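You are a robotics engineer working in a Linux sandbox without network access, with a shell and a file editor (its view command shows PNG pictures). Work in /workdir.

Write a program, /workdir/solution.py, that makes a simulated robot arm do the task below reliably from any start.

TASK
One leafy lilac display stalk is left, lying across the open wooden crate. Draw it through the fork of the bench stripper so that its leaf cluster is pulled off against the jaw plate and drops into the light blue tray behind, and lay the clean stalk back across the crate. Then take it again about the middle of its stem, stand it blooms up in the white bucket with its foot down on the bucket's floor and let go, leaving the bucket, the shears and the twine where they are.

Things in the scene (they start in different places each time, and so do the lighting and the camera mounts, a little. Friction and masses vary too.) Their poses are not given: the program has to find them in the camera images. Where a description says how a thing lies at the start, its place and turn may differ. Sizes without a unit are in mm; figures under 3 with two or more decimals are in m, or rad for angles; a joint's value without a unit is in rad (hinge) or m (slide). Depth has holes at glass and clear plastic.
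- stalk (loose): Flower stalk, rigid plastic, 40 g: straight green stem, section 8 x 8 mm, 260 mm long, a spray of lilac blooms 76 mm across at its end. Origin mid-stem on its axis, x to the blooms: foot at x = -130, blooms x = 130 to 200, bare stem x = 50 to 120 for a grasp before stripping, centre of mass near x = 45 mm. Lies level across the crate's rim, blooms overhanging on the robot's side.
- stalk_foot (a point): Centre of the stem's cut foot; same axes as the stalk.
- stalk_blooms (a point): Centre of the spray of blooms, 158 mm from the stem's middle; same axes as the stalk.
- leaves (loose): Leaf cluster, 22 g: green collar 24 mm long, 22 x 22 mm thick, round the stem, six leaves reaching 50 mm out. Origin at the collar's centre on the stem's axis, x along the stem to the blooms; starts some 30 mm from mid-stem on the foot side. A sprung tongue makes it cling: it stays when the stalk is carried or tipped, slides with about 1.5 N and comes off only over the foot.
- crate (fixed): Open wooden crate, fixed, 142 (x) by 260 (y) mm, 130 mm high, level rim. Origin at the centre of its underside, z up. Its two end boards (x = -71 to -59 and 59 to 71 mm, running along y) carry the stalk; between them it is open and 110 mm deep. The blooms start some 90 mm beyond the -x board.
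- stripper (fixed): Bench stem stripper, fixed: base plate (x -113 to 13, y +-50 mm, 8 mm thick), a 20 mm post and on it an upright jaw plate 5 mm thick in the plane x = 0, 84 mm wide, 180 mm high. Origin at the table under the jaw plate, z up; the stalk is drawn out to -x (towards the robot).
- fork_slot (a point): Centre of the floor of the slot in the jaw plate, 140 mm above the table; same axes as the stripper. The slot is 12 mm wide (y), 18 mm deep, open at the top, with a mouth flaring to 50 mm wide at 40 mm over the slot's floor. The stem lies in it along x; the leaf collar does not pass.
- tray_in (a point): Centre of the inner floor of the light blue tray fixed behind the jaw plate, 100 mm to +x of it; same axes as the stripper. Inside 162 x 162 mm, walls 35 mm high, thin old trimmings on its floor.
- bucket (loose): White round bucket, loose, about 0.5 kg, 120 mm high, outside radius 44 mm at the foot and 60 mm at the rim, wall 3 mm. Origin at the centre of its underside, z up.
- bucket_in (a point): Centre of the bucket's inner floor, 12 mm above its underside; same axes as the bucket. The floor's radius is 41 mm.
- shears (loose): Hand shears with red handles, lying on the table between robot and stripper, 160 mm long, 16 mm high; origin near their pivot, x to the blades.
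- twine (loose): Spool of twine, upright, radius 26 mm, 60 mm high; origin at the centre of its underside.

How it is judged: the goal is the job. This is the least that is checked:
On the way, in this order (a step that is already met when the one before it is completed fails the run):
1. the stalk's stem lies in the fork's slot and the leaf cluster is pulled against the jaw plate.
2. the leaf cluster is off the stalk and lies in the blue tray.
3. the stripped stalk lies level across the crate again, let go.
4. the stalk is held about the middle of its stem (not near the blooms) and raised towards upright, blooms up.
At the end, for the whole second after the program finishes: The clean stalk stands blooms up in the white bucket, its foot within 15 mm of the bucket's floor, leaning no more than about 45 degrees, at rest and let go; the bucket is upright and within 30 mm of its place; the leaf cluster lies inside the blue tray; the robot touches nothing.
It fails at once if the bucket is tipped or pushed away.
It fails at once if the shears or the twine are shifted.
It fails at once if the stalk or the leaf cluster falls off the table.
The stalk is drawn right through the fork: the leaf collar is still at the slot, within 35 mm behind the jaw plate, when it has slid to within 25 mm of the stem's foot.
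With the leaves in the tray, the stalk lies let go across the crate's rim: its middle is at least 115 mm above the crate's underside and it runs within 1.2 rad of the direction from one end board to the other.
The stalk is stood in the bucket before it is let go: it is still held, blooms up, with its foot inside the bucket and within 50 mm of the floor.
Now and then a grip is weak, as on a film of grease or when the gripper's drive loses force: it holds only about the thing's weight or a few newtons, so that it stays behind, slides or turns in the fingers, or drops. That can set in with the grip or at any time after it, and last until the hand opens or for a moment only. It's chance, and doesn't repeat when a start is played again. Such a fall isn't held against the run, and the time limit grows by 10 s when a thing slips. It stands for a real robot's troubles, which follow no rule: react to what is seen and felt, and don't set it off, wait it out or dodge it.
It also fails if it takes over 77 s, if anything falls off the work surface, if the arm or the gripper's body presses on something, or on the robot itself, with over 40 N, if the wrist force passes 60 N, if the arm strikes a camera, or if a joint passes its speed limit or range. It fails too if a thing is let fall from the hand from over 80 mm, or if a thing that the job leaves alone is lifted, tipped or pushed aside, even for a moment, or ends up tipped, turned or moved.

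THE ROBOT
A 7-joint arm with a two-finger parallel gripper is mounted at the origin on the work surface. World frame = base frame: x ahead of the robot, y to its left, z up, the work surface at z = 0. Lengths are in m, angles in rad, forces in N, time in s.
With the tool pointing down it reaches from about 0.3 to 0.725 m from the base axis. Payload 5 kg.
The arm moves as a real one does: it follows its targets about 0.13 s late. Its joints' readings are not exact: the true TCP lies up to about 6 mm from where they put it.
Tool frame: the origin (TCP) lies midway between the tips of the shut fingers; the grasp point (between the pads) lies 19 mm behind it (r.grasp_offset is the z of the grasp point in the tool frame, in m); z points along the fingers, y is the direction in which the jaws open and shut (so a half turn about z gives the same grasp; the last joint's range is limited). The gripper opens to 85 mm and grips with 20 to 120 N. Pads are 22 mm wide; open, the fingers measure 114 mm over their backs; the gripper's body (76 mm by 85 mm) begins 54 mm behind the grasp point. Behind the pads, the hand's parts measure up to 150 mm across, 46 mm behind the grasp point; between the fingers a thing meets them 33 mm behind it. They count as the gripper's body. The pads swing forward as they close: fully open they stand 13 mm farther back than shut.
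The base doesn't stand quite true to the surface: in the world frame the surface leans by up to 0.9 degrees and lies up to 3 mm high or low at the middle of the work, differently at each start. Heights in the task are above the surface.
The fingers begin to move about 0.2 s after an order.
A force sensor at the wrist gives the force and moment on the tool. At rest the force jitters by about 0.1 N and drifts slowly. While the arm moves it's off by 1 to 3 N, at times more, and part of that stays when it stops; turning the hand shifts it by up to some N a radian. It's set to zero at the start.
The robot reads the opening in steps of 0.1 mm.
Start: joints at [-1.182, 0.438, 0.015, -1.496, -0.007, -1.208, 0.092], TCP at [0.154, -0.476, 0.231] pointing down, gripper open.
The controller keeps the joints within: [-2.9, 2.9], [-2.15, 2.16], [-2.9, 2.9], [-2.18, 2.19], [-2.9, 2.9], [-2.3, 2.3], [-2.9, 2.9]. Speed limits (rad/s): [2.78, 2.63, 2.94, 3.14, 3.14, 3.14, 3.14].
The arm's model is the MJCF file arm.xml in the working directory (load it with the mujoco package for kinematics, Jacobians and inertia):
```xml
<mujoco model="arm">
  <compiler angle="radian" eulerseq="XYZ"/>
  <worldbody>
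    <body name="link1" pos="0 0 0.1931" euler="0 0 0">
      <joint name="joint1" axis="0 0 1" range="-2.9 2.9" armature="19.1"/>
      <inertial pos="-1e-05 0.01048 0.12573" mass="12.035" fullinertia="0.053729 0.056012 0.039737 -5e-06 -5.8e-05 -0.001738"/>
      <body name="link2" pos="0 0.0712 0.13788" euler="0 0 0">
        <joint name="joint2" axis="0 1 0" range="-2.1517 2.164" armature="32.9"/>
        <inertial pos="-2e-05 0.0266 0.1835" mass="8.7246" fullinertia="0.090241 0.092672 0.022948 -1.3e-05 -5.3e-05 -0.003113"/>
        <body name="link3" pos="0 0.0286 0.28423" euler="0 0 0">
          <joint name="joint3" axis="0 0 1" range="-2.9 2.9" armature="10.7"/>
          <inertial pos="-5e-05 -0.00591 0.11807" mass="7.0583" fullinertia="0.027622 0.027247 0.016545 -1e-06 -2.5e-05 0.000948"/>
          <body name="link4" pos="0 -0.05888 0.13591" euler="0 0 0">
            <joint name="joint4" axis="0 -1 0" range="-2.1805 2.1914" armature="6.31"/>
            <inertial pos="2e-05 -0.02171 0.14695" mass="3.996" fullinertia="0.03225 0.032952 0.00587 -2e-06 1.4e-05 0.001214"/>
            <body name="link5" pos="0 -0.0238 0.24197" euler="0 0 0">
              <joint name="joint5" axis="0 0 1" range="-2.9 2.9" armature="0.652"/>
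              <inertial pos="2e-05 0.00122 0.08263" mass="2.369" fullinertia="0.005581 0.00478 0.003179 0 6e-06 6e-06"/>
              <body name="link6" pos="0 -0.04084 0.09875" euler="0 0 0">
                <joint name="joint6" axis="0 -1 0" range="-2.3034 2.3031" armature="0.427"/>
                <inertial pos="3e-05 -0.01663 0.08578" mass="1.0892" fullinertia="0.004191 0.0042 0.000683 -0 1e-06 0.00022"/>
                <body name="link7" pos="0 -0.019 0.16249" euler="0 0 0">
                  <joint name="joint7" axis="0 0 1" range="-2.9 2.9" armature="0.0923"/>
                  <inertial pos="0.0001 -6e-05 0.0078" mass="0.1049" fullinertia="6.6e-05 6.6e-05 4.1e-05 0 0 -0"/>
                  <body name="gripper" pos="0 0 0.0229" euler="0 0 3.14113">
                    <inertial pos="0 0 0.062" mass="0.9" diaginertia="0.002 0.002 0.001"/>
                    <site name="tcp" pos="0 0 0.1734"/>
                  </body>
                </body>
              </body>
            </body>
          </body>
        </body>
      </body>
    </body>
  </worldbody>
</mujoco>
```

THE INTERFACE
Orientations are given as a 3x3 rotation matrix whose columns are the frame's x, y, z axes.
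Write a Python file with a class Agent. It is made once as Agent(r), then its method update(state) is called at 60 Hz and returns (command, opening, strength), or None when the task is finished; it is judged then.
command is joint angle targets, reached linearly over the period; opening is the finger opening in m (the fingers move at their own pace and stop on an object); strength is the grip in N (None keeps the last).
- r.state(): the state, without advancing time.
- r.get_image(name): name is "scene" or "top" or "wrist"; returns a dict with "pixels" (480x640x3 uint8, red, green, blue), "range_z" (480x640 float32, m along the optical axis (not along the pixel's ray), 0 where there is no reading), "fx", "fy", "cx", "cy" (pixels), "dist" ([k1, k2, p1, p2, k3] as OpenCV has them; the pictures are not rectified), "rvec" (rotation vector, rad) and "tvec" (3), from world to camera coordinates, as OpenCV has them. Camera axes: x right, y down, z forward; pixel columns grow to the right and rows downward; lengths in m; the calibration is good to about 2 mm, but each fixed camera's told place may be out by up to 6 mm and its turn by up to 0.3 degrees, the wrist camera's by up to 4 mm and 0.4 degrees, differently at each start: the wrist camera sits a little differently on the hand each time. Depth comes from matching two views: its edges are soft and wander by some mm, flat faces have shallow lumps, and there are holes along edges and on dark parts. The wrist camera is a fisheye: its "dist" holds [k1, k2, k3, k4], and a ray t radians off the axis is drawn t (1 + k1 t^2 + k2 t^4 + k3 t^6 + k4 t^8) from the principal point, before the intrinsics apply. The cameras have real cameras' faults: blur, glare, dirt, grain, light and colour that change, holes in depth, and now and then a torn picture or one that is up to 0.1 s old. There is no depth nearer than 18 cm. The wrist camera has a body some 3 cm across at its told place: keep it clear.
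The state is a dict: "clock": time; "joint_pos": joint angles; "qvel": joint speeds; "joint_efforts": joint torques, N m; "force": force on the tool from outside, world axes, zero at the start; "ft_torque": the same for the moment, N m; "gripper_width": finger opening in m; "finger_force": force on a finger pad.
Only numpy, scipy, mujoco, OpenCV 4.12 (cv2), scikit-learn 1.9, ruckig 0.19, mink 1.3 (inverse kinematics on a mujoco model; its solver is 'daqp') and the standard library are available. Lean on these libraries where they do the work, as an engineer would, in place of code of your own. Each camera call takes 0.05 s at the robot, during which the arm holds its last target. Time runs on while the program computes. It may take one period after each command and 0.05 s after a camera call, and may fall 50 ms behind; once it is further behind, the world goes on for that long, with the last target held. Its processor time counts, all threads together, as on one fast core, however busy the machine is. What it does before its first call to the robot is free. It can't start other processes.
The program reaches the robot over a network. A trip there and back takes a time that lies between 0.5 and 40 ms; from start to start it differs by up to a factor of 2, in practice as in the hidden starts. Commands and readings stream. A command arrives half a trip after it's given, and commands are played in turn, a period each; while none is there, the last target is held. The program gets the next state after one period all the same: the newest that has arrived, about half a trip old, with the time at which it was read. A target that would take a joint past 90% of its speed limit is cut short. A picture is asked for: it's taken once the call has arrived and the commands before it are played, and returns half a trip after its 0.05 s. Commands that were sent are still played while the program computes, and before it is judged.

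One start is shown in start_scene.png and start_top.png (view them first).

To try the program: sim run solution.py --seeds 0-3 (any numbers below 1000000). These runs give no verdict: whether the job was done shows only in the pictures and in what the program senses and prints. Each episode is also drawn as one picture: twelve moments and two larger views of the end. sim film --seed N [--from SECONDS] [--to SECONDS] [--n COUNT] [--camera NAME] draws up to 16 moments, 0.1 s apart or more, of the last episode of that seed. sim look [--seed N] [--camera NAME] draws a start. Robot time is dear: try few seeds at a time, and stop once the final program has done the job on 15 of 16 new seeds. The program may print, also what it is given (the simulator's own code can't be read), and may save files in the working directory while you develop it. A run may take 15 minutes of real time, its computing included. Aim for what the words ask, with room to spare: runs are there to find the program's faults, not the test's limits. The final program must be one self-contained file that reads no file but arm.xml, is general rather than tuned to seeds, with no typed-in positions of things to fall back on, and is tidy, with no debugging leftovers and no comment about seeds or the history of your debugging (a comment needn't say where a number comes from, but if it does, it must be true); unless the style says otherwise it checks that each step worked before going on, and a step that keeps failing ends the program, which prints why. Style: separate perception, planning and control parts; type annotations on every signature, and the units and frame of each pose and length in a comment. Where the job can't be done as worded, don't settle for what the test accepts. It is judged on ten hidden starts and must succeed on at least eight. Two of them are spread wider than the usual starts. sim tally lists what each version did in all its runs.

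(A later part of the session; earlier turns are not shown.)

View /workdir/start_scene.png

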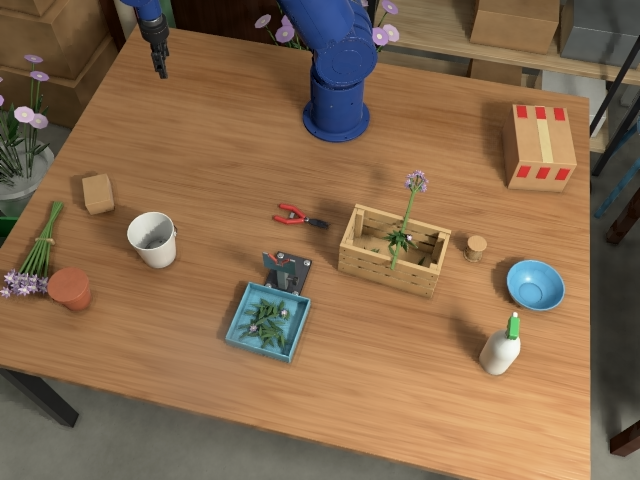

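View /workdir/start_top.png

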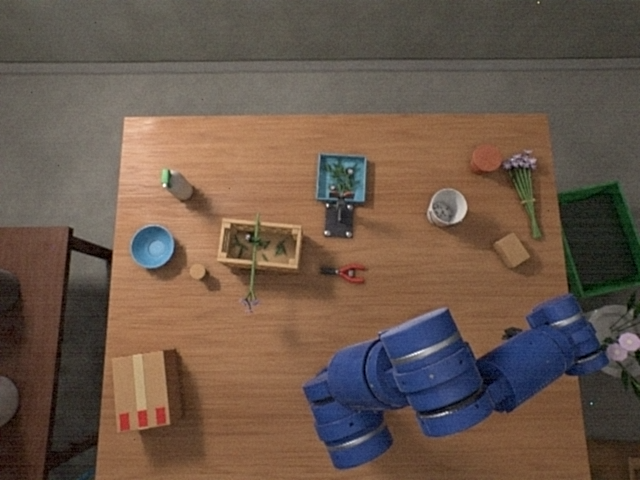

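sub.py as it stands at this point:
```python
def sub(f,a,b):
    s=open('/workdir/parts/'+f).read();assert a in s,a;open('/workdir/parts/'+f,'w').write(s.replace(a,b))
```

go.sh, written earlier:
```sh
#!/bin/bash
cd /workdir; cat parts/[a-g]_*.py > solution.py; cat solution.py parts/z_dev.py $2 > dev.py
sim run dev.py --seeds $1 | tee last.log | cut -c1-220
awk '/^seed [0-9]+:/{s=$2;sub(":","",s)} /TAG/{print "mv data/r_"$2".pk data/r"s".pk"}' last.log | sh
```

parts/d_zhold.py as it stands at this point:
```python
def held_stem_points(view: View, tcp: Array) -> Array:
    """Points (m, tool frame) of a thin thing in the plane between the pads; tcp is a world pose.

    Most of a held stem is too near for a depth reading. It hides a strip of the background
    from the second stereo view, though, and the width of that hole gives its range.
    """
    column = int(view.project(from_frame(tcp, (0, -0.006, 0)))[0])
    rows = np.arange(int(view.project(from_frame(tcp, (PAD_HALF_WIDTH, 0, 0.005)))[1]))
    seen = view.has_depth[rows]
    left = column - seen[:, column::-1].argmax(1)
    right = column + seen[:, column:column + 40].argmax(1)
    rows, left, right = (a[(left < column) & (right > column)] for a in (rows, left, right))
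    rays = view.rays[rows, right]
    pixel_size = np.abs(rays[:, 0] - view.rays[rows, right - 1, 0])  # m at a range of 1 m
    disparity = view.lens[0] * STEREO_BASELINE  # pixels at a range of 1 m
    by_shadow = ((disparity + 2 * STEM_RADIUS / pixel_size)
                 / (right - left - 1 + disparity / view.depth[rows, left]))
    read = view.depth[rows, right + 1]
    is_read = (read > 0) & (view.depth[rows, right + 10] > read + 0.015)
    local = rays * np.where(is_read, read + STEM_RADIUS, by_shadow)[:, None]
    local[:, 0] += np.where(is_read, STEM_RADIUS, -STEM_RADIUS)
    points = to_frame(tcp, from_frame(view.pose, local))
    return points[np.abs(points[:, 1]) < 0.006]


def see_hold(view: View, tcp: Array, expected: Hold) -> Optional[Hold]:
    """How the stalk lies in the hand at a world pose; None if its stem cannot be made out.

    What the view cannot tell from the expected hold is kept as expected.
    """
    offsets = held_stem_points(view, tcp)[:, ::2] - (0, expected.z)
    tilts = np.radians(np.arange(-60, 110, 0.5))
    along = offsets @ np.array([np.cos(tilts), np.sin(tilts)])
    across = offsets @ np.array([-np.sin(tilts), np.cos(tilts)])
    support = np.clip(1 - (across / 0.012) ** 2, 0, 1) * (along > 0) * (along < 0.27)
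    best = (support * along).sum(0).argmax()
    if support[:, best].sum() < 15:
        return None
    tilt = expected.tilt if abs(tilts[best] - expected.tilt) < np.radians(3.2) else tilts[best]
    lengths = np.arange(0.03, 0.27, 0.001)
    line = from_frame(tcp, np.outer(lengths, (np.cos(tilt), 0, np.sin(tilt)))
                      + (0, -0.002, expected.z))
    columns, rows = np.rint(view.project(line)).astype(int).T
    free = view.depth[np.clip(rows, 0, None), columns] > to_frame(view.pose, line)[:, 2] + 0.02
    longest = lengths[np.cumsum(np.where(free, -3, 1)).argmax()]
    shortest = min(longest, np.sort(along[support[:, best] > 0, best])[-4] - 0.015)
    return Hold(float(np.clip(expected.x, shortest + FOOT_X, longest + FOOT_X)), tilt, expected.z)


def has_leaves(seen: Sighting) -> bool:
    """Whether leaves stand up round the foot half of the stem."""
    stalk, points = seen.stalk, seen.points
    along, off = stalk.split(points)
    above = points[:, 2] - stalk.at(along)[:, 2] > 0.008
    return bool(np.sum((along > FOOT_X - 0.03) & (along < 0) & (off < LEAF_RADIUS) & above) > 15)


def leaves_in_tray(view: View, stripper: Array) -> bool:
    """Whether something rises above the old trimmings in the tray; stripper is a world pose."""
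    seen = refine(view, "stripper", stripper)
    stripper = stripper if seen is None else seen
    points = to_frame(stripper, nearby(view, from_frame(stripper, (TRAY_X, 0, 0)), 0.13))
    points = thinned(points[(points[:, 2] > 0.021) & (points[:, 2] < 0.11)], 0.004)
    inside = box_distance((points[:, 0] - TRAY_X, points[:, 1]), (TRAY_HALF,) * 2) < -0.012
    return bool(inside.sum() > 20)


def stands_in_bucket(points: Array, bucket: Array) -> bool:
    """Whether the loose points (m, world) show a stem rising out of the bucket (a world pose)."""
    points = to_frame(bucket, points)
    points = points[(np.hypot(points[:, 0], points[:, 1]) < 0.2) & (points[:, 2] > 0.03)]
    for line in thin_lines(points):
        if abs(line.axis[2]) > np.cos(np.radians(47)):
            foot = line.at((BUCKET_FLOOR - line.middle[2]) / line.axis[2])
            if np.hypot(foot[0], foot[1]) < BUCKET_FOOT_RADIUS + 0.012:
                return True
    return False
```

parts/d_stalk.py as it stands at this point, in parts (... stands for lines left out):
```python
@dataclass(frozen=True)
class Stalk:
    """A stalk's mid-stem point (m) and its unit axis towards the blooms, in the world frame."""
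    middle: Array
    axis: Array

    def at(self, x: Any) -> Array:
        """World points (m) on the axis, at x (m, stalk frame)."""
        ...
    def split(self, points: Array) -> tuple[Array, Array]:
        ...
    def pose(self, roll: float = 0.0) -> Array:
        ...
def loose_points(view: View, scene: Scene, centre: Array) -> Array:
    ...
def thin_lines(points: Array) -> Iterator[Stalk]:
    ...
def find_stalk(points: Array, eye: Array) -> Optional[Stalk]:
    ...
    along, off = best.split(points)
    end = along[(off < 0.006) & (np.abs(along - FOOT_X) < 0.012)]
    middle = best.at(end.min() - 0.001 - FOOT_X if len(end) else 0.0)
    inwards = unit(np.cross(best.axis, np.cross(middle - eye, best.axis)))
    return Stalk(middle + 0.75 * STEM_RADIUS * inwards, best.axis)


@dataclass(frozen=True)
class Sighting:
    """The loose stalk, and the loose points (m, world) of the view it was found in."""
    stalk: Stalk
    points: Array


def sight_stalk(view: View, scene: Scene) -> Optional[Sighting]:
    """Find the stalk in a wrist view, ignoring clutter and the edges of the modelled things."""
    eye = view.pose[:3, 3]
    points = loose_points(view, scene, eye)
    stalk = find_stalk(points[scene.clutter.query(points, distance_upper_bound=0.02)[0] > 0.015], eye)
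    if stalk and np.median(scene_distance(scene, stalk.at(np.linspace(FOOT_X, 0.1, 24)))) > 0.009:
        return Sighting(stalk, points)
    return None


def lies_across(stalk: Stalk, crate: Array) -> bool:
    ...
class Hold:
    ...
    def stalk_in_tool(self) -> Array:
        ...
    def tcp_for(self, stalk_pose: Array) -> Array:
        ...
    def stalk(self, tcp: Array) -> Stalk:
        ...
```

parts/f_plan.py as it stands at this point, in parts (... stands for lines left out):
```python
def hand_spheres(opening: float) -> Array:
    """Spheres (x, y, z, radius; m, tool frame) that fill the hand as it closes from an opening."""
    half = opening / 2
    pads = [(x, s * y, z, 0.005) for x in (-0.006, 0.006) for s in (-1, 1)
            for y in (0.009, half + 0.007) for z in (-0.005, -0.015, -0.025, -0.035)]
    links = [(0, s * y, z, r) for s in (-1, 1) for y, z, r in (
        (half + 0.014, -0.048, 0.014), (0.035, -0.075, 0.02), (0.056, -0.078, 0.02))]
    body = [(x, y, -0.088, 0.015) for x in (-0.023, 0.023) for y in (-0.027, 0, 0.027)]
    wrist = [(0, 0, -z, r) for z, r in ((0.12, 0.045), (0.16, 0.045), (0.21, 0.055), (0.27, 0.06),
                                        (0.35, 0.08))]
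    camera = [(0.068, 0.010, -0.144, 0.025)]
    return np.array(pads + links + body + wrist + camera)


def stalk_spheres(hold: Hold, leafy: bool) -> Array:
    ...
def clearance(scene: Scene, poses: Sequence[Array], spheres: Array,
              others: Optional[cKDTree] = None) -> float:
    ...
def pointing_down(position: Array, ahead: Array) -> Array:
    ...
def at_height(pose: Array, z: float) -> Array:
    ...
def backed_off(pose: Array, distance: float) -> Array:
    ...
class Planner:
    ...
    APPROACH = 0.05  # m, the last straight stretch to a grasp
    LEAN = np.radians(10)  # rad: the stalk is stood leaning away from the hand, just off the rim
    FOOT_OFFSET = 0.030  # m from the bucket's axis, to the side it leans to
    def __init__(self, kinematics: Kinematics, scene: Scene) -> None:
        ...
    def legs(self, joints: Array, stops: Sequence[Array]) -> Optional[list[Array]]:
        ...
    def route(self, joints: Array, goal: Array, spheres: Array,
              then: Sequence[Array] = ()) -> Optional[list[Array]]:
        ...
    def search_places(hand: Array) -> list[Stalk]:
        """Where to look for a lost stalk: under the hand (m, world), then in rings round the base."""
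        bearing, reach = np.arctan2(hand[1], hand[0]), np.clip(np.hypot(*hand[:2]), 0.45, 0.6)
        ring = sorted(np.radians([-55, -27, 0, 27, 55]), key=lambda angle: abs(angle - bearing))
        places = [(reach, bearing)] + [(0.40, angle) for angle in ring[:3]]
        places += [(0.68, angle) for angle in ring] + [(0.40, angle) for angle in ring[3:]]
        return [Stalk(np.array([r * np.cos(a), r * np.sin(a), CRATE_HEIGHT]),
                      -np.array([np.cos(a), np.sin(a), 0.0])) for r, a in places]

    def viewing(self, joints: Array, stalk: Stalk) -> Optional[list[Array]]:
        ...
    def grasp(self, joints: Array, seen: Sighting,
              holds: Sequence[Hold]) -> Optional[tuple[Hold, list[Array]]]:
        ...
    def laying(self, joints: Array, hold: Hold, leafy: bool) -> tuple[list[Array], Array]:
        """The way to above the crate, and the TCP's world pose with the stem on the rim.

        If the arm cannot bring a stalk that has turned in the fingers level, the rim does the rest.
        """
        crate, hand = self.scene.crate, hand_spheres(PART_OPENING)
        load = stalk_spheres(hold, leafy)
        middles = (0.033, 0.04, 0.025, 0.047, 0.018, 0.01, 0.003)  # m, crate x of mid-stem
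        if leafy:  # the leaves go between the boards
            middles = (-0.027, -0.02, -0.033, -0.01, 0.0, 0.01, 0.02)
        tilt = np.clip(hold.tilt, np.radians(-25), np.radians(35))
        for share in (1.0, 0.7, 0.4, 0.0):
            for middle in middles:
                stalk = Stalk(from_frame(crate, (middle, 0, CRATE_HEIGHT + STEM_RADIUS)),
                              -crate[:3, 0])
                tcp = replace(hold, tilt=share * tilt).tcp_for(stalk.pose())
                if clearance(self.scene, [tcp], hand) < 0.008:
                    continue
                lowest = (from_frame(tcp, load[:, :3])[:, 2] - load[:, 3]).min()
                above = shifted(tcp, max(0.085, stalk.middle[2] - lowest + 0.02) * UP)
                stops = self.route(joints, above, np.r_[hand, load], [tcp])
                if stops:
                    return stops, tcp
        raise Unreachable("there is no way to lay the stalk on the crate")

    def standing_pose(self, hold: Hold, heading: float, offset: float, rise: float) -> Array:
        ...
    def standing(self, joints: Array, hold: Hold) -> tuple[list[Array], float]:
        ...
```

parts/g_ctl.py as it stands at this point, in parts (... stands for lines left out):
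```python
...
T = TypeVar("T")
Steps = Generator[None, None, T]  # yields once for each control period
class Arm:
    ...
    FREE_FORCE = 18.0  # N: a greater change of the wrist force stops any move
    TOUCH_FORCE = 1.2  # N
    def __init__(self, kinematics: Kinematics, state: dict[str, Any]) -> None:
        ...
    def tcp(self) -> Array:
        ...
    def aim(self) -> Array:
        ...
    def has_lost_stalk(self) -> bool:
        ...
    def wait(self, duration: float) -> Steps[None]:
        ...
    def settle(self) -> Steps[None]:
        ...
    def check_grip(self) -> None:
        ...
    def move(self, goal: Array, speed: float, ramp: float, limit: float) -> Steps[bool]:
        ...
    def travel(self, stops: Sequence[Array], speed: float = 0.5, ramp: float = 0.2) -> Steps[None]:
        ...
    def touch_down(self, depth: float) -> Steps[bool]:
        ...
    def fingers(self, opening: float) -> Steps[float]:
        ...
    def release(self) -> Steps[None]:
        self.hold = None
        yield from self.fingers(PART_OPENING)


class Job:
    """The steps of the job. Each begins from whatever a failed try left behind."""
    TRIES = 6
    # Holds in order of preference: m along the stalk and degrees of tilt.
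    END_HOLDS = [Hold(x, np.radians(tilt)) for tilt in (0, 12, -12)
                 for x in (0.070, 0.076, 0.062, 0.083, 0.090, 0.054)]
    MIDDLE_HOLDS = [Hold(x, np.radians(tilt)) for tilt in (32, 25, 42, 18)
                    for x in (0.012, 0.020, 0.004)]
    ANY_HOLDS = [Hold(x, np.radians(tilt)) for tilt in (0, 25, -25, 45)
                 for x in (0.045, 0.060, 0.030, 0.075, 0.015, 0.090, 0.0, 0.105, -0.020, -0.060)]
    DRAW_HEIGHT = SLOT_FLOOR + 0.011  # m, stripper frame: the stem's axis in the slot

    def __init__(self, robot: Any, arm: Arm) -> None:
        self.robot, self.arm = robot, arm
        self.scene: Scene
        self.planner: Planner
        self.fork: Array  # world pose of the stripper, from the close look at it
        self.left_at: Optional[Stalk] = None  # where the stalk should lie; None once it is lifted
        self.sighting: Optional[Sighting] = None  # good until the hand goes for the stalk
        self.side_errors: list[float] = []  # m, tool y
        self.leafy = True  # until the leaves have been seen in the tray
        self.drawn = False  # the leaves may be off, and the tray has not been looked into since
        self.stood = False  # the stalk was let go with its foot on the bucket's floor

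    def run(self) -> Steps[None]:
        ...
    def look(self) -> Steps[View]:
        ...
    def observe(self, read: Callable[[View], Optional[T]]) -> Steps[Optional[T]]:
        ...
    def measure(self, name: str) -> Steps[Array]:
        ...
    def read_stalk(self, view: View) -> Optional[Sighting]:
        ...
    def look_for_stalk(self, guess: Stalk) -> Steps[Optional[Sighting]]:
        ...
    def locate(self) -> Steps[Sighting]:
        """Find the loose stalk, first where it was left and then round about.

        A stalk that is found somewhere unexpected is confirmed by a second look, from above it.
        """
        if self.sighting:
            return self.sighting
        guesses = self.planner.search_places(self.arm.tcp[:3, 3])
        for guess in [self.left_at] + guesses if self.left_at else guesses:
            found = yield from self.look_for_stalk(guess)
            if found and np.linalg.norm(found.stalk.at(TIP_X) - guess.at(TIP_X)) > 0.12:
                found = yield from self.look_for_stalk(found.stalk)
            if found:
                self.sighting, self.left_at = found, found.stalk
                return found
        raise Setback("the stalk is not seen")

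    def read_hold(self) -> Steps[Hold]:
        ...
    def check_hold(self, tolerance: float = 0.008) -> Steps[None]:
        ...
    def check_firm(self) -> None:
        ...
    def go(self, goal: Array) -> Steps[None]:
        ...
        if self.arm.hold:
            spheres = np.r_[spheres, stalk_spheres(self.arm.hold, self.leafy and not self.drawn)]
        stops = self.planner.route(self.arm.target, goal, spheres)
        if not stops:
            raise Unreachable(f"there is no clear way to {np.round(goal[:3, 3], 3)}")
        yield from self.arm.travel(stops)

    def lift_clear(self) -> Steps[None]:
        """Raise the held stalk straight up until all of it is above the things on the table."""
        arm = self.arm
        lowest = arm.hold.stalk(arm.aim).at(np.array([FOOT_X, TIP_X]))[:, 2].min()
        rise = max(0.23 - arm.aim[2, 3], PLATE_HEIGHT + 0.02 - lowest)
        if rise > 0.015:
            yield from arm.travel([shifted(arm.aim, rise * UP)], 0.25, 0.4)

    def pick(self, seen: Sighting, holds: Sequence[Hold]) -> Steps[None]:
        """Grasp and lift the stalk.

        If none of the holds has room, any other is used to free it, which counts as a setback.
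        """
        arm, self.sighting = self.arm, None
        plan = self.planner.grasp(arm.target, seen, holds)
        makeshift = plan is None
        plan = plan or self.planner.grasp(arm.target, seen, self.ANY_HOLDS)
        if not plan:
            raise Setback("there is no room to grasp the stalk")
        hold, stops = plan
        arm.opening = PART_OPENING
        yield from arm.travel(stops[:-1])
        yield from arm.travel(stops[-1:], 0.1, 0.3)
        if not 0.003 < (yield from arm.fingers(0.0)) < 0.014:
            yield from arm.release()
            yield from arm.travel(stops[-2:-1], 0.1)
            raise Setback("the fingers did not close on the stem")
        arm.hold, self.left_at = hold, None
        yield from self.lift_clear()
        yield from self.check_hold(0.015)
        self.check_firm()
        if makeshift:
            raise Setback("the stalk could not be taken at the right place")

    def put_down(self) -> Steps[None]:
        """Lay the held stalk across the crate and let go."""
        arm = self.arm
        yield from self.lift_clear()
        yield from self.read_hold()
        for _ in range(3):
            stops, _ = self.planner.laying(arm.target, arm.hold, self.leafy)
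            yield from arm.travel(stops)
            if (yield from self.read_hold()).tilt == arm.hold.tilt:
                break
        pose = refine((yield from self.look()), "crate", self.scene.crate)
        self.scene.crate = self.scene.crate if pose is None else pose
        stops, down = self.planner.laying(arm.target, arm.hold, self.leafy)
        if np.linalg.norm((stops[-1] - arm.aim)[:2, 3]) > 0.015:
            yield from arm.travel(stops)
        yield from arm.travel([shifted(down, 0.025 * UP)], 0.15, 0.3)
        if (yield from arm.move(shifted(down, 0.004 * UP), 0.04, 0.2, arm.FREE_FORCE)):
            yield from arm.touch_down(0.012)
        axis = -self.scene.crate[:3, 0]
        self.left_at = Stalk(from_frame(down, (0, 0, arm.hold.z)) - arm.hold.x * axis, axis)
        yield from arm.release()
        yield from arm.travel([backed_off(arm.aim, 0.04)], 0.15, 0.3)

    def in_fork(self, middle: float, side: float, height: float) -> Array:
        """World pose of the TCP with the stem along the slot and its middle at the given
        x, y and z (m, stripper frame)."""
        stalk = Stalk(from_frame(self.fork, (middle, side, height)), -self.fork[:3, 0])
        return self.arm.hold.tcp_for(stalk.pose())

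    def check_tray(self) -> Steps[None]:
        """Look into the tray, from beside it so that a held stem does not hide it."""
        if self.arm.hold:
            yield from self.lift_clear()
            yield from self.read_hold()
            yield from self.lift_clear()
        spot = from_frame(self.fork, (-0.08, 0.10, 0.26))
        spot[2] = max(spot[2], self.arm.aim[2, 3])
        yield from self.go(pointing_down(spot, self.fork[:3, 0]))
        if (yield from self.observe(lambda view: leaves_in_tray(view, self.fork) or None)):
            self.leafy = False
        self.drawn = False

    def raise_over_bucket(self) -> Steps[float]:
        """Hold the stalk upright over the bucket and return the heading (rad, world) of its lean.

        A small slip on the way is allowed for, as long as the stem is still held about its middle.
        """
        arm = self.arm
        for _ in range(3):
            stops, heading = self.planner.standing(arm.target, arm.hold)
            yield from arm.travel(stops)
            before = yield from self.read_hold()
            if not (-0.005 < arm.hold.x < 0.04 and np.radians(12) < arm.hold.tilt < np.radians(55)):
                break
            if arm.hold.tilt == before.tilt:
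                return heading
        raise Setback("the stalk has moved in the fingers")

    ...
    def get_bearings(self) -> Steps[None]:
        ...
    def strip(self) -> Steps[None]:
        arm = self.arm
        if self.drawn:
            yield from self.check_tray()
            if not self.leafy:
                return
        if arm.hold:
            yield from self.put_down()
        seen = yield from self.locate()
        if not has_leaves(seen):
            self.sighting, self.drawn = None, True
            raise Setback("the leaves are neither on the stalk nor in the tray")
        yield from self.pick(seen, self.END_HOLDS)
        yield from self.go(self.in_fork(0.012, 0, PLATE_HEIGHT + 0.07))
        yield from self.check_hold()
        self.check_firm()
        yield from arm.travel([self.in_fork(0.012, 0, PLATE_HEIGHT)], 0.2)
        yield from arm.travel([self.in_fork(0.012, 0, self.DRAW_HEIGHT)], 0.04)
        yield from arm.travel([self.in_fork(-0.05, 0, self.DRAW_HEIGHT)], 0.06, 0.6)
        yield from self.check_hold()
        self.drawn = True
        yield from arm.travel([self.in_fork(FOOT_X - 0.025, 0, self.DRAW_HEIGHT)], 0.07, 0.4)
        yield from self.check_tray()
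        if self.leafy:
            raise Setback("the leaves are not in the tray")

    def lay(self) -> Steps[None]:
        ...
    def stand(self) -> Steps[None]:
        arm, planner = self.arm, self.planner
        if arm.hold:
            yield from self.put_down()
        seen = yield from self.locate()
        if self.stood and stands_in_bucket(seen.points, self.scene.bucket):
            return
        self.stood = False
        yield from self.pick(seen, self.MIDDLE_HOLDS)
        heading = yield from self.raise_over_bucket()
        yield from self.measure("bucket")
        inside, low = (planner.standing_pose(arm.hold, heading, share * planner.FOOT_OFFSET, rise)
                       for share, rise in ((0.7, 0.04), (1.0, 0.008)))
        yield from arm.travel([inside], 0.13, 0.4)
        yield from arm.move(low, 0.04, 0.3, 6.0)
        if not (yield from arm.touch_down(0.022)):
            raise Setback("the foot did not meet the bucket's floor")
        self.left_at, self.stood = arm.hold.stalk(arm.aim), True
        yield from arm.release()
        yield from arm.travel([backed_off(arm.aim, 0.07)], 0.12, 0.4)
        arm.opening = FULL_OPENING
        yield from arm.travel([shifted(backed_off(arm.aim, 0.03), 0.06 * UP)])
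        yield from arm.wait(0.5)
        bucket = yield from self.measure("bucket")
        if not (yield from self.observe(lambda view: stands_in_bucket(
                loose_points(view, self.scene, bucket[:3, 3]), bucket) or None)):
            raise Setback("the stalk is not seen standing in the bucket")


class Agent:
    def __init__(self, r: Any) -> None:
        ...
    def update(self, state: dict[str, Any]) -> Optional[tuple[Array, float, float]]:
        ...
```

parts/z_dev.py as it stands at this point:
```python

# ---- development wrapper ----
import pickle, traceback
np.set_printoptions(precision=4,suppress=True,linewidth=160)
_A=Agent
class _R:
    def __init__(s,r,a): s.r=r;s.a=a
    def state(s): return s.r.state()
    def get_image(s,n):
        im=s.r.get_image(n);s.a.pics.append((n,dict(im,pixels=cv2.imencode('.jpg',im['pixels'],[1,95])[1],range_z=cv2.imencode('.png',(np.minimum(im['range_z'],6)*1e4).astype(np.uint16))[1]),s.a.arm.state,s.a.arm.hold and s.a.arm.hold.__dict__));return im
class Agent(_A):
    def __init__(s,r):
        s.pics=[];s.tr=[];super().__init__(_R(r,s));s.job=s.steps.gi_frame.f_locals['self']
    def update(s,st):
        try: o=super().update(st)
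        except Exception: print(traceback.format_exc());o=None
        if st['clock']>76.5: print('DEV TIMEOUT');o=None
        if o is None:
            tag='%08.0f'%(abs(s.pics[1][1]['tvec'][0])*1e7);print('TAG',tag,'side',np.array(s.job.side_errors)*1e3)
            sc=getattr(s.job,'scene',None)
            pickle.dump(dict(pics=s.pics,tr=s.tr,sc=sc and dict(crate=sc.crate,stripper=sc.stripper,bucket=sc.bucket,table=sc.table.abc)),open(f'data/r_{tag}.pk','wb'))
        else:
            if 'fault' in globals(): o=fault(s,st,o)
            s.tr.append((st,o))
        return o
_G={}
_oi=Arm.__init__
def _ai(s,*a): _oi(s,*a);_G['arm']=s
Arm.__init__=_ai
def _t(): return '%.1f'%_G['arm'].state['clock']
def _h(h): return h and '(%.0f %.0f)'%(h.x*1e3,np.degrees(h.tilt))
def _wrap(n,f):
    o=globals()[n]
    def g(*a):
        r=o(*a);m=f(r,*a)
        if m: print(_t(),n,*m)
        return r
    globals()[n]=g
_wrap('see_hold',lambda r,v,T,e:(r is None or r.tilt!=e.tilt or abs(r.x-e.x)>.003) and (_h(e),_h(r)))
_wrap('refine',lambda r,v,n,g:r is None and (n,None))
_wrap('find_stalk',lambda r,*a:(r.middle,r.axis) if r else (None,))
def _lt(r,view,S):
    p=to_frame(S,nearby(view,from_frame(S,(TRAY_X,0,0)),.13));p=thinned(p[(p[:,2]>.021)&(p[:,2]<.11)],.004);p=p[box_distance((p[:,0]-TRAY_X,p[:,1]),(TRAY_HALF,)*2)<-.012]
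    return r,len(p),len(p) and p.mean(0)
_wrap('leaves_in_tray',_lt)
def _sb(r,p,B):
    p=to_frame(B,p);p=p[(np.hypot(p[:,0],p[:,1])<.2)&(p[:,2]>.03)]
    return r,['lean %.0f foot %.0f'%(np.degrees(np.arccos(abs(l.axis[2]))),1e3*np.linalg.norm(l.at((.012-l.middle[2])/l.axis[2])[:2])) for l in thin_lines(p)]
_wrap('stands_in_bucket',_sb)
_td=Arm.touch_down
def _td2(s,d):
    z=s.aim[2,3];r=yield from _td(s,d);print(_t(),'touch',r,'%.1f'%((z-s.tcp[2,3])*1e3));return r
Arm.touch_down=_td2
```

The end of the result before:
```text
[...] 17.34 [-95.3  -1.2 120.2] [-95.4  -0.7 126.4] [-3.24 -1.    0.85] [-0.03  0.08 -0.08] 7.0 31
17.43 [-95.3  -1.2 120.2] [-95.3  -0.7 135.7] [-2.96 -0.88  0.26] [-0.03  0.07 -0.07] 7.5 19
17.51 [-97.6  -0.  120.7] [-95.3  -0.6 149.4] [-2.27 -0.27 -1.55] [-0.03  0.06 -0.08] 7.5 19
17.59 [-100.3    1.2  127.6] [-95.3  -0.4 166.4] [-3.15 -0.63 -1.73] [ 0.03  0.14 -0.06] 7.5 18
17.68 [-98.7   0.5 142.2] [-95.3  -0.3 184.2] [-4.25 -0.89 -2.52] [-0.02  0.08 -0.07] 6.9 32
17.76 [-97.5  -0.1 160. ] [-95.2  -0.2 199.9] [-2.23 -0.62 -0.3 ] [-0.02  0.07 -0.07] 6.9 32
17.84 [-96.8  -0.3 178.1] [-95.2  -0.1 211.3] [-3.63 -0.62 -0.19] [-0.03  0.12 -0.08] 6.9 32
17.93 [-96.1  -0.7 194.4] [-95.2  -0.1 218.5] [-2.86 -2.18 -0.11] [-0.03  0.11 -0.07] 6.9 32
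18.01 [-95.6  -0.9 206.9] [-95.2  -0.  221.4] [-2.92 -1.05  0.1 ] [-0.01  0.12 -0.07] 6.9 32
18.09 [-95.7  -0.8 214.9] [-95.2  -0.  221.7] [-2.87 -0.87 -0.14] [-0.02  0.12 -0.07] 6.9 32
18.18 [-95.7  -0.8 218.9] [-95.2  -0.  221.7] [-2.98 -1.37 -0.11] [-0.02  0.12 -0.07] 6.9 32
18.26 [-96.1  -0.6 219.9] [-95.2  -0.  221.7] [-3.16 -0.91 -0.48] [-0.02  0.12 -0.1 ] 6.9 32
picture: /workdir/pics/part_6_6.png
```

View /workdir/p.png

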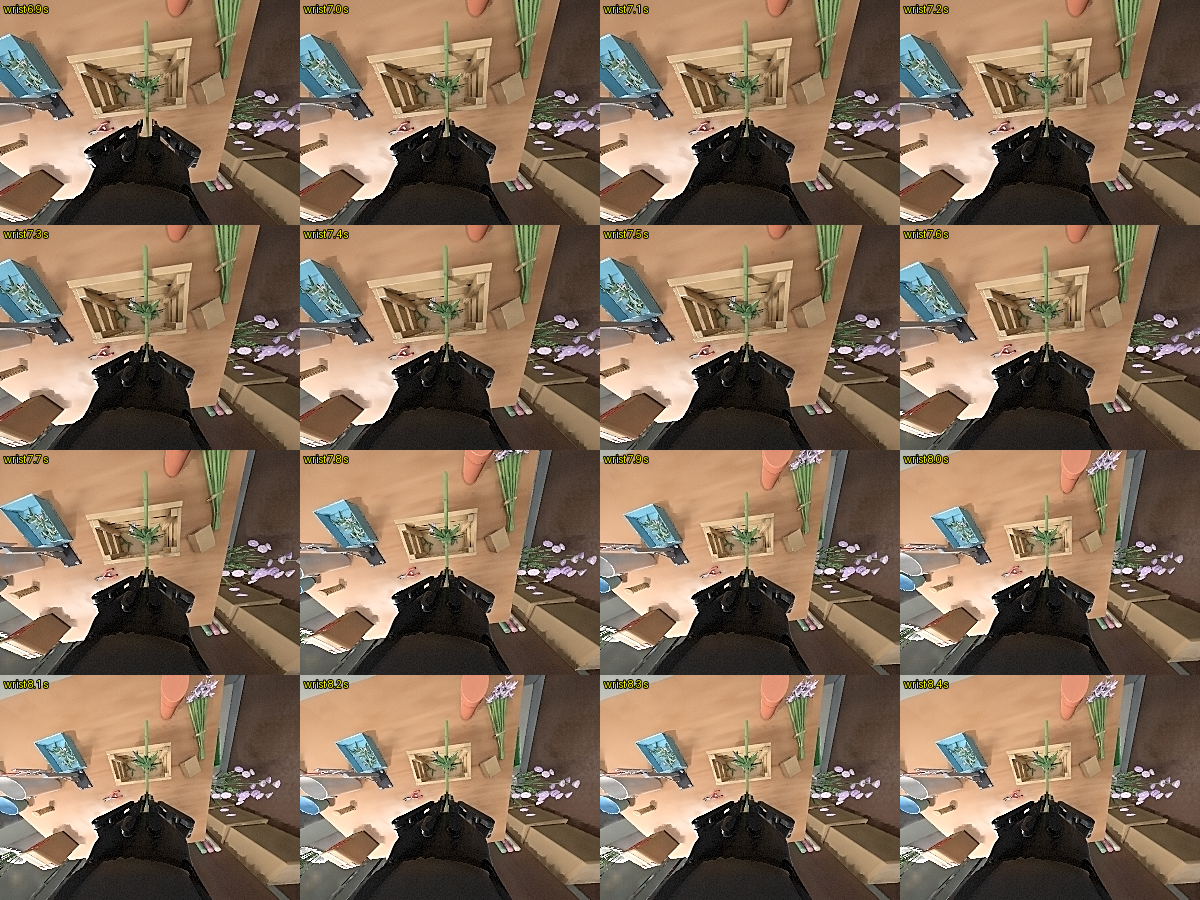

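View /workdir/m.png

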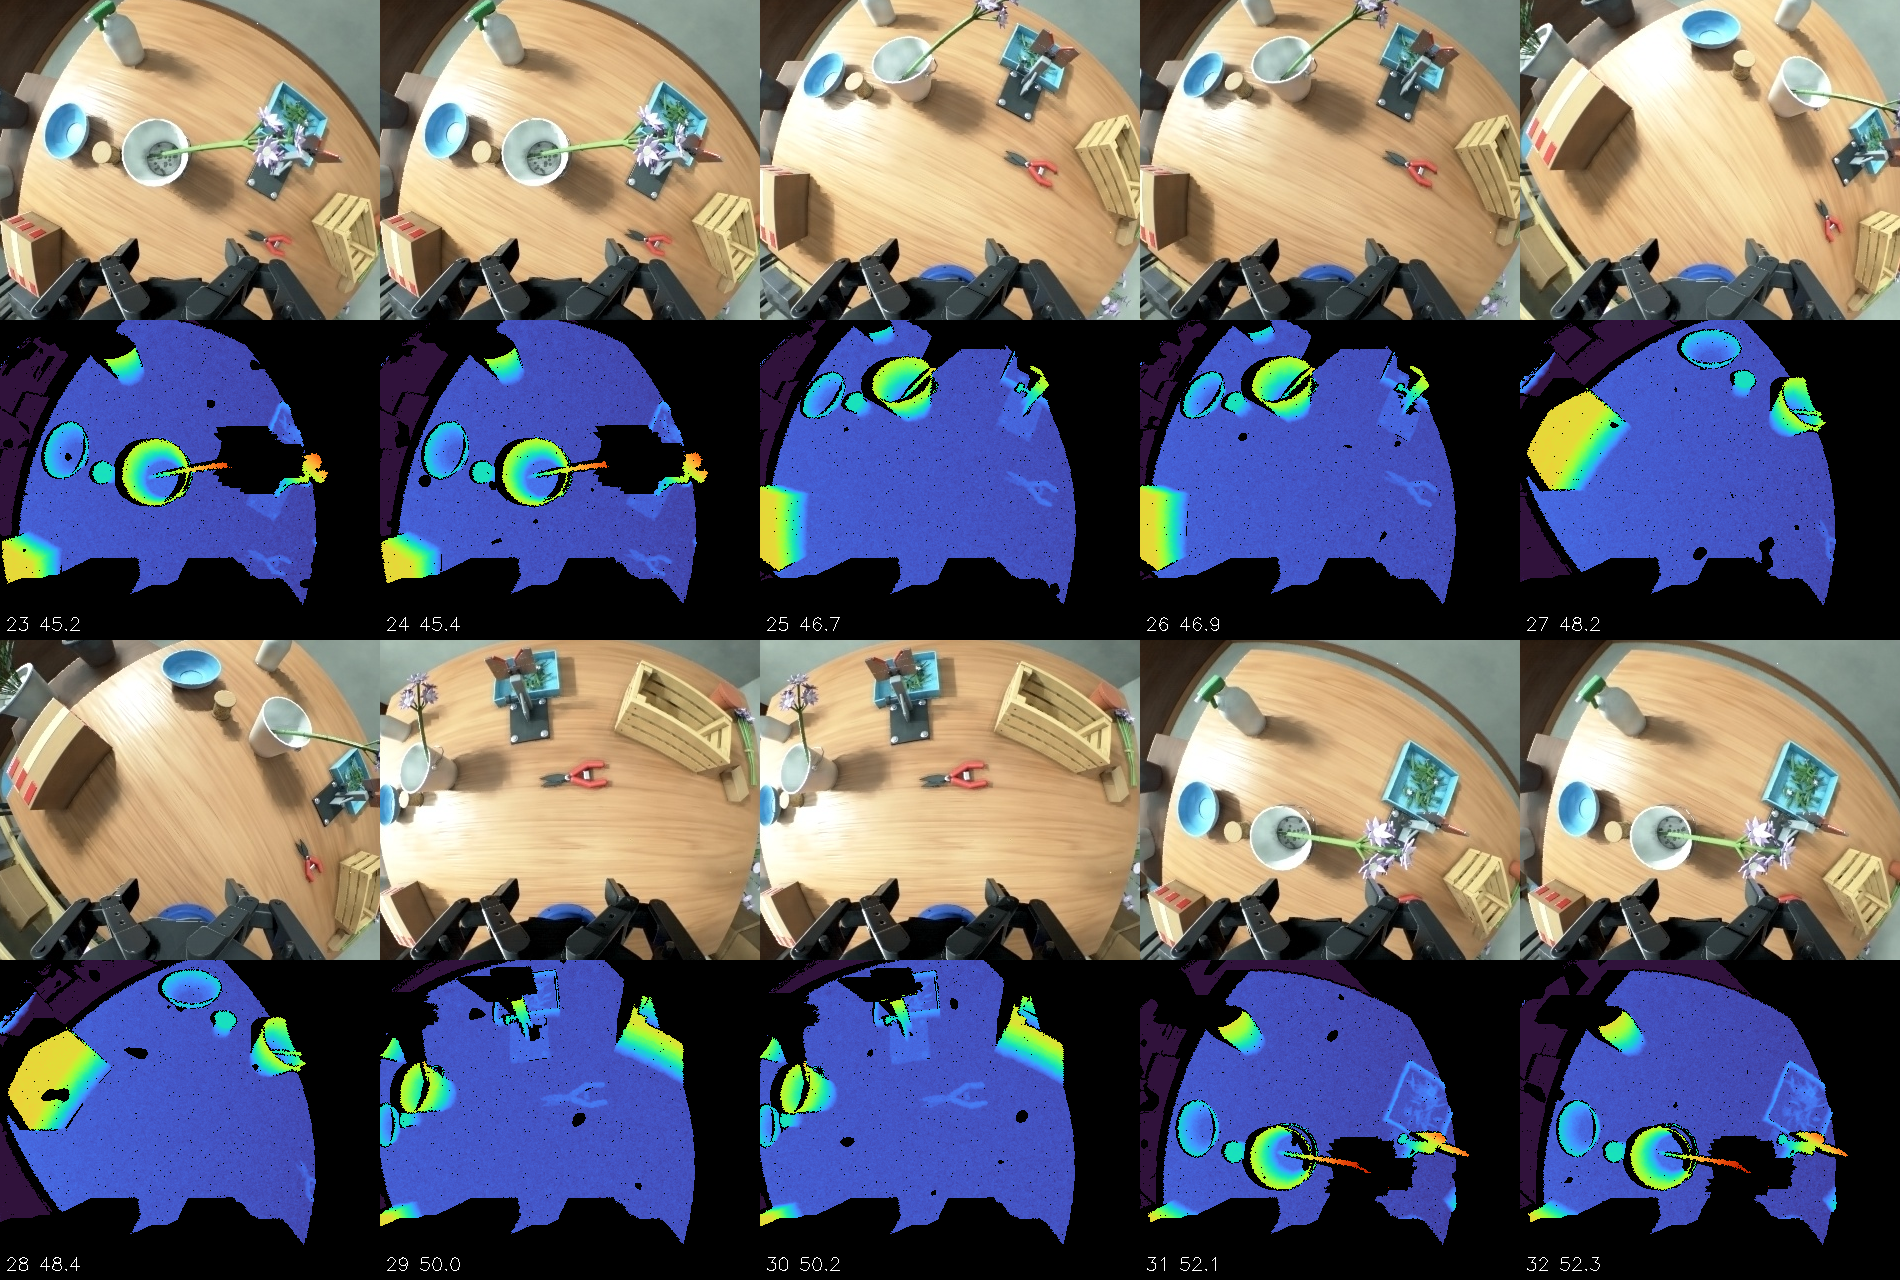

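```bash
cd /workdir; grep -c CARRY parts/*.py; python3 - <<'E'
from sub import sub
s=open('parts/d_zhold.py').read();s=s[:s.index('def stands_in_bucket')];open('parts/d_zhold.py','w').write(s)
sub('d_stalk.py','''@dataclass(frozen=True)
class Sighting:''','''def stalk_in_bucket(points: Array, bucket: Array) -> Optional[Stalk]:
    """The stalk, if the loose points (m, world) show it standing in the bucket (a world pose)."""
    points = to_frame(bucket, points)
    points = points[(np.hypot(points[:, 0], points[:, 1]) < 0.2) & (points[:, 2] > 0.03)]
    for line in thin_lines(points):
        if abs(line.axis[2]) > np.cos(np.radians(45)):
            foot = line.at((BUCKET_FLOOR - line.middle[2]) / line.axis[2])
            if np.hypot(foot[0], foot[1]) < BUCKET_FOOT_RADIUS + 0.012:
                axis = bucket[:3, :3] @ line.axis * np.sign(line.axis[2])
                return Stalk(from_frame(bucket, foot) - FOOT_X * axis, axis)
    return None


@dataclass(frozen=True)
class Sighting:''')
sub('d_stalk.py','''    points: Array


def sight''','''    points: Array
    in_bucket: bool = False


def sight''')
sub('d_stalk.py','''    stalk = find_stalk(points[scene.clutter.query(points, distance_upper_bound=0.02)[0] > 0.015], eye)
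''','''    apart = scene.clutter.query(points, distance_upper_bound=0.02)[0] > 0.015
    stalk, standing = find_stalk(points[apart], eye), stalk_in_bucket(points, scene.bucket)
    if standing:
        return Sighting(stalk or standing, points, in_bucket=True)
''')
sub('d_stalk.py','''            if np.hypot(foot[0], foot[1]) < BUCKET_FOOT_RADIUS + 0.012:
''','''            top = points[line.split(points)[1] < 0.006, 2].max()
            if np.hypot(*foot[:2]) < BUCKET_FOOT_RADIUS + 0.012 and top > BUCKET_HEIGHT + 0.02:
''')
sub('f_plan.py','''def hand_spheres(''','''CARRY_HEIGHT = 0.32  # m, world, of the TCP: a stalk that swings down still clears the crate


def hand_spheres(''')
sub('f_plan.py','''        ring = sorted(np.radians([-55, -27, 0, 27, 55]), key=lambda angle: abs(angle - bearing))
        places = [(reach, bearing)] + [(0.40, angle) for angle in ring[:3]]
        places += [(0.68, angle) for angle in ring] + [(0.40, angle) for angle in ring[3:]]
        return [Stalk(np.array([r * np.cos(a), r * np.sin(a), CRATE_HEIGHT]),
                      -np.array([np.cos(a), np.sin(a), 0.0])) for r, a in places]
''','''        places = [(reach, bearing)]
        places += [(r, a) for r in (0.42, 0.68) for a in np.radians([-50, -17, 17, 50])]
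        guesses = [Stalk(np.array([r * np.cos(a), r * np.sin(a), 0.2]),
                         -np.array([np.cos(a), np.sin(a), 0.0])) for r, a in places]
        return sorted(guesses, key=lambda guess: np.linalg.norm(guess.middle - guesses[0].middle))
''')
sub('f_plan.py','above = shifted(tcp, max(0.085, stalk.middle[2] - lowest + 0.02) * UP)','above = at_height(tcp, max(CARRY_HEIGHT, tcp[2, 3] + stalk.middle[2] - lowest + 0.02))')
sub('g_ctl.py','max(0.23 - arm.aim[2, 3], PLATE','max(height - arm.aim[2, 3], PLATE')
sub('g_ctl.py','''    def lift_clear(self) -> Steps[None]:
        """Raise the held stalk straight up until all of it is above the things on the table."""''','''    def lift_clear(self, height: float = 0.25) -> Steps[None]:
        """Raise the TCP to a height (m, world), or further until all of the stalk is clear."""''')
sub('g_ctl.py','0.25, 0.4)','0.3, 0.5)')
sub('g_ctl.py','''        yield from self.lift_clear()
        yield from self.check_hold(0.015)''','''        if abs(seen.stalk.axis[2]) > 0.05:  # it leans on something: ease it away first
            yield from arm.travel([shifted(arm.aim, 0.02 * UP + 0.01 * seen.stalk.axis)], 0.04, 0.4)
        yield from self.lift_clear(CARRY_HEIGHT)
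        yield from self.check_hold(0.015)''')
sub('g_ctl.py','PLATE_HEIGHT + 0.07))','CARRY_HEIGHT + 0.04))')
sub('g_ctl.py','[self.in_fork(0.012, 0, PLATE_HEIGHT)], 0.2)','[self.in_fork(0.012, 0, PLATE_HEIGHT)], 0.25, 0.4)')
sub('g_ctl.py','0.025 * UP)], 0.15, 0.3)','0.025 * UP)], 0.2, 0.4)')
sub('g_ctl.py','(-0.08, 0.10, 0.26)','(-0.08, 0.10, 0.27)')
sub('g_ctl.py','''        guesses = self.planner.search_places(self.arm.tcp[:3, 3])
''','''        hand = self.arm.aim
        guesses = self.planner.search_places(hand[:3, 3])
        if not self.left_at or self.stood:  # get the fingers clear of wherever it came to rest
            self.arm.opening = PART_OPENING
            away = backed_off(hand, 0.05)
            yield from self.arm.travel([at_height(away, max(away[2, 3], CARRY_HEIGHT))], 0.3)
''')
sub('g_ctl.py','''np.linalg.norm(found.stalk.at(TIP_X) - guess.at(TIP_X)) > 0.12''','''np.linalg.norm(found.stalk.at(TIP_X) - guess.at(TIP_X)) > 0.13''')
sub('g_ctl.py','''        if self.stood and stands_in_bucket(seen.points, self.scene.bucket):
            return
        self.stood = False
        yield from self.pick(seen, self.MIDDLE_HOLDS)
        heading = yield from self.raise_over_bucket()
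''','''        if self.stood and seen.in_bucket:
            return
        self.stood = False
        again = seen.in_bucket and self.raised
        yield from self.pick(seen, self.RIM_HOLDS if again else self.MIDDLE_HOLDS)
        heading = yield from self.raise_over_bucket()
        self.raised = True
''')
sub('g_ctl.py','''        self.stood = False  #''','''        self.raised = False  # the stalk has been held upright by its middle
        self.stood = False  #''')
sub('g_ctl.py','''    ANY_HOLDS =''','''    RIM_HOLDS = [Hold(x, np.radians(tilt)) for x in (0.035, 0.045, 0.055, 0.065)
                 for tilt in (30, 20)]  # for a stalk that has fallen into the bucket
    ANY_HOLDS =''')
sub('g_ctl.py','''        arm = self.arm
        for _ in range(3):
            stops, heading''','''        arm, grasped_at = self.arm, self.arm.hold.x
        for _ in range(3):
            stops, heading''')
sub('g_ctl.py','''if not (-0.005 < arm.hold.x < 0.04 and np.radians(12) < arm.hold.tilt < np.radians(55)):''','''if not (-0.015 < arm.hold.x - grasped_at < 0.02 and 12 < np.degrees(arm.hold.tilt) < 55):''')
sub('g_ctl.py','''lambda view: stands_in_bucket(
                loose_points(view, self.scene, bucket[:3, 3]), bucket) or None)):''','''lambda view: stalk_in_bucket(
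                loose_points(view, self.scene, bucket[:3, 3]), bucket))):''')
sub('g_ctl.py','''    def in_fork(self, middle: float, side: float, height: float) -> Array:
        """World pose of the TCP with the stem along the slot and its middle at the given
        x, y and z (m, stripper frame)."""
        stalk = Stalk(from_frame(self.fork, (middle, side, height)), -self.fork[:3, 0])''','''    def in_fork(self, x: float, z: float) -> Array:
        """The TCP's world pose with the stem along the slot, mid-stem at x, z (m, stripper frame)."""
        stalk = Stalk(from_frame(self.fork, (x, 0, z)), -self.fork[:3, 0])''')
sub('g_ctl.py','in_fork(0.012, 0, ','in_fork(0.012, ');sub('g_ctl.py','in_fork(-0.05, 0, ','in_fork(-0.05, ');sub('g_ctl.py','- 0.025, 0, ','- 0.025, ')
s=open('parts/z_dev.py').read();a=s.index('def _sb');b=s.index('_td=')
s=s[:a]+"_wrap('stalk_in_bucket',lambda r,p,B:r and ('lean %.0f foot %.0f'%(np.degrees(np.arccos(r.axis@B[:3,2])),1e3*np.linalg.norm(to_frame(B,r.at(FOOT_X))[:2])),))\n"+s[b:]
s=s.replace(",'side',np.array(s.job.side_errors)*1e3","")
s+='''_ms=Job.measure
def _ms2(s,n):
    a=getattr(s.scene,n);r=yield from _ms(s,n)
    if s.stood: print(_t(),'bucket moved',((r-a)[:2,3]*1e3).round(1))
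    return r
Job.measure=_ms2
'''
open('parts/z_dev.py','w').write(s)
E
(cat fault_base.py; echo "FAULTS={4:('standing',3.2,.3,.014),5:('in_fork',.2,99,.00798),6:('standing',1.2,.3,.014)}") > fault.py; ./go.sh 4-6 fault.py
```

```text
parts/a_head.py:0
parts/b_view.py:0
parts/c_fit.py:0
parts/d_stalk.py:0
parts/d_zhold.py:0
parts/e_arm.py:0
parts/f_plan.py:0
parts/g_ctl.py:0
parts/x_cap.py:0
parts/z_dev.py:0
seed 4: ran (68.84 s, 0.91 s of it while the program computed)
  peaks (forces smoothed over 0.04 s; joint_speed as a share of its limit): {'wrist_N': 55.65, 'joint_speed': 0.55}
  printed:
    4.6 find_stalk [ 0.5906 -0.2323  0.1379] [-0.9536  0.3011 -0.0009]
    19.2 leaves_in_tray True 45 [ 0.1355 -0.0003  0.0236]
    24.7 touch True 3.3
    27.0 find_stalk [ 0.6468 -0.275   0.1368] [-0.9591  0.2832  0.0005]
    30.6 s, standing the stalk in the bucket: the stalk slipped out of the fingers; trying again
    32.4 find_stalk [ 0.6441 -0.2702  0.1371] [-0.9607  0.2775  0.0006]
    39.9 FAULT standing 0.3 0.014
    41.3 s, standing the stalk in the bucket: something is in the way; trying again
    42.5 see_hold (12 32) (79 23)
    42.6 see_hold (12 32) (81 23)
    50.3 find_stalk [ 0.6808 -0.2856  0.138 ] [-0.9545  0.2843 -0.0901]
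    54.4 s, standing the stalk in the bucket: something is in the way; trying again
    56.2 find_stalk [ 0.6818 -0.286   0.1381] [-0.9545  0.2823 -0.0958]
    60.5 s, standing the stalk in the bucket: something is in the way; trying again
    61.4 s, standing the stalk in the bucket: something is in the way; trying again
    63.3 find_stalk [ 0.6805 -0.2858  0.1379] [-0.9552  0.2823 -0.0889]
    Stopped: standing the stalk in the bucket keeps failing: the fingers did not close on the stem
    TAG 00421942
seed 5: ran (73.38 s, 0.85 s of it while the program computed)
  peaks (forces smoothed over 0.04 s; joint_speed as a share of its limit): {'wrist_N': 15.42, 'joint_speed': 0.59}
  printed:
    4.8 find_stalk [0.4865 0.3846 0.1377] [-0.9859  0.1675  0.0028]
    8.9 FAULT in_fork 99 0.00798
    9.9 s, stripping the stalk: the stalk slipped out of the fingers; trying again
    12.1 find_stalk [0.4513 0.1526 0.0887] [-0.1924 -0.8908 -0.4116]
    13.7 find_stalk [0.4497 0.1541 0.0896] [-0.1889 -0.8904 -0.414 ]
    25.3 see_hold (70 0) (70 -24)
    25.5 see_hold (70 0) (70 -24)
    25.5 s, stripping the stalk: the stalk has moved in the fingers; trying again
    32.3 touch True 1.7
    34.9 find_stalk [0.4904 0.3836 0.1371] [-0.9876  0.1571  0.0069]
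    49.5 leaves_in_tray True 154 [0.0459 0.03   0.0291]
    54.5 touch True 3.4
    56.7 find_stalk [0.5432 0.365  0.137 ] [-0.9878  0.1555  0.0031]
    68.8 touch True 6.2
    71.7 bucket moved [-0.7 -1.9]
    71.9 stalk_in_bucket lean 41 foot 43
    Done: the clean stalk stands in the bucket
    TAG 01133228
seed 6: ran (78.02 s, 0.82 s of it while the program computed)
  peaks (forces smoothed over 0.04 s; joint_speed as a share of its limit): {'wrist_N': 12.67, 'joint_speed': 0.51}
  printed:
    4.9 find_stalk [ 0.5215 -0.357   0.1427] [-0.979   0.2037  0.0035]
    19.5 leaves_in_tray True 45 [ 0.1397 -0.0041  0.0236]
    25.4 touch True 3.7
    27.6 find_stalk [ 0.5927 -0.3361  0.142 ] [-0.9957  0.0927  0.0003]
    33.0 FAULT standing 0.3 0.014
    34.1 s, standing the stalk in the bucket: the stalk slipped out of the fingers; trying again
    36.4 find_stalk None
    36.6 find_stalk None
    37.9 find_stalk None
    38.1 find_stalk None
    39.8 find_stalk None
    40.0 find_stalk None
    42.0 find_stalk None
    42.2 find_stalk None
    43.9 refine stripper None
    43.9 find_stalk None
    44.1 refine stripper None
    44.1 find_stalk None
    46.0 find_stalk None
    46.2 find_stalk None
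    48.0 find_stalk None
    48.2 find_stalk None
    50.0 find_stalk None
    50.2 find_stalk None
    52.0 find_stalk [ 0.6964 -0.6526  0.0251] [-0.9318 -0.3616  0.0305]
    52.0 s, standing the stalk in the bucket: the stalk is not seen; trying again
    54.1 find_stalk None
    54.3 find_stalk None
    55.6 find_stalk None
    55.8 find_stalk None
    57.6 find_stalk None
    57.7 find_stalk None
    59.2 find_stalk None
    59.3 find_stalk None
    61.1 find_stalk None
    61.3 find_stalk None
    63.2 find_stalk None
    63.4 find_stalk None
    65.2 find_stalk None
    65.4 find_stalk None
    67.2 refine stripper None
    67.2 find_stalk None
    67.4 refine stripper None
    67.4 find_stalk None
    69.2 find_stalk None
    69.4 find_stalk None
    69.4 s, standing the stalk in the bucket: the stalk is not seen; trying again
    71.5 refine stripper None
    71.5 find_stalk None
    71.6 refine stripper None
    71.6 find_stalk None
    73.0 find_stalk None
    73.2 find_stalk None
    74.9 refine stripper None
    74.9 find_stalk None
    75.1 refine stripper None
    75.1 find_stalk None
    76.5 find_stalk None
    DEV TIMEOUT
    TAG 00534426
seed 4 drawn, picture: /workdir/pics/film_42_4.png
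seed 5 drawn, picture: /workdir/pics/film_42_5.png
seed 6 drawn, picture: /workdir/pics/film_42_6.png
3 run
```

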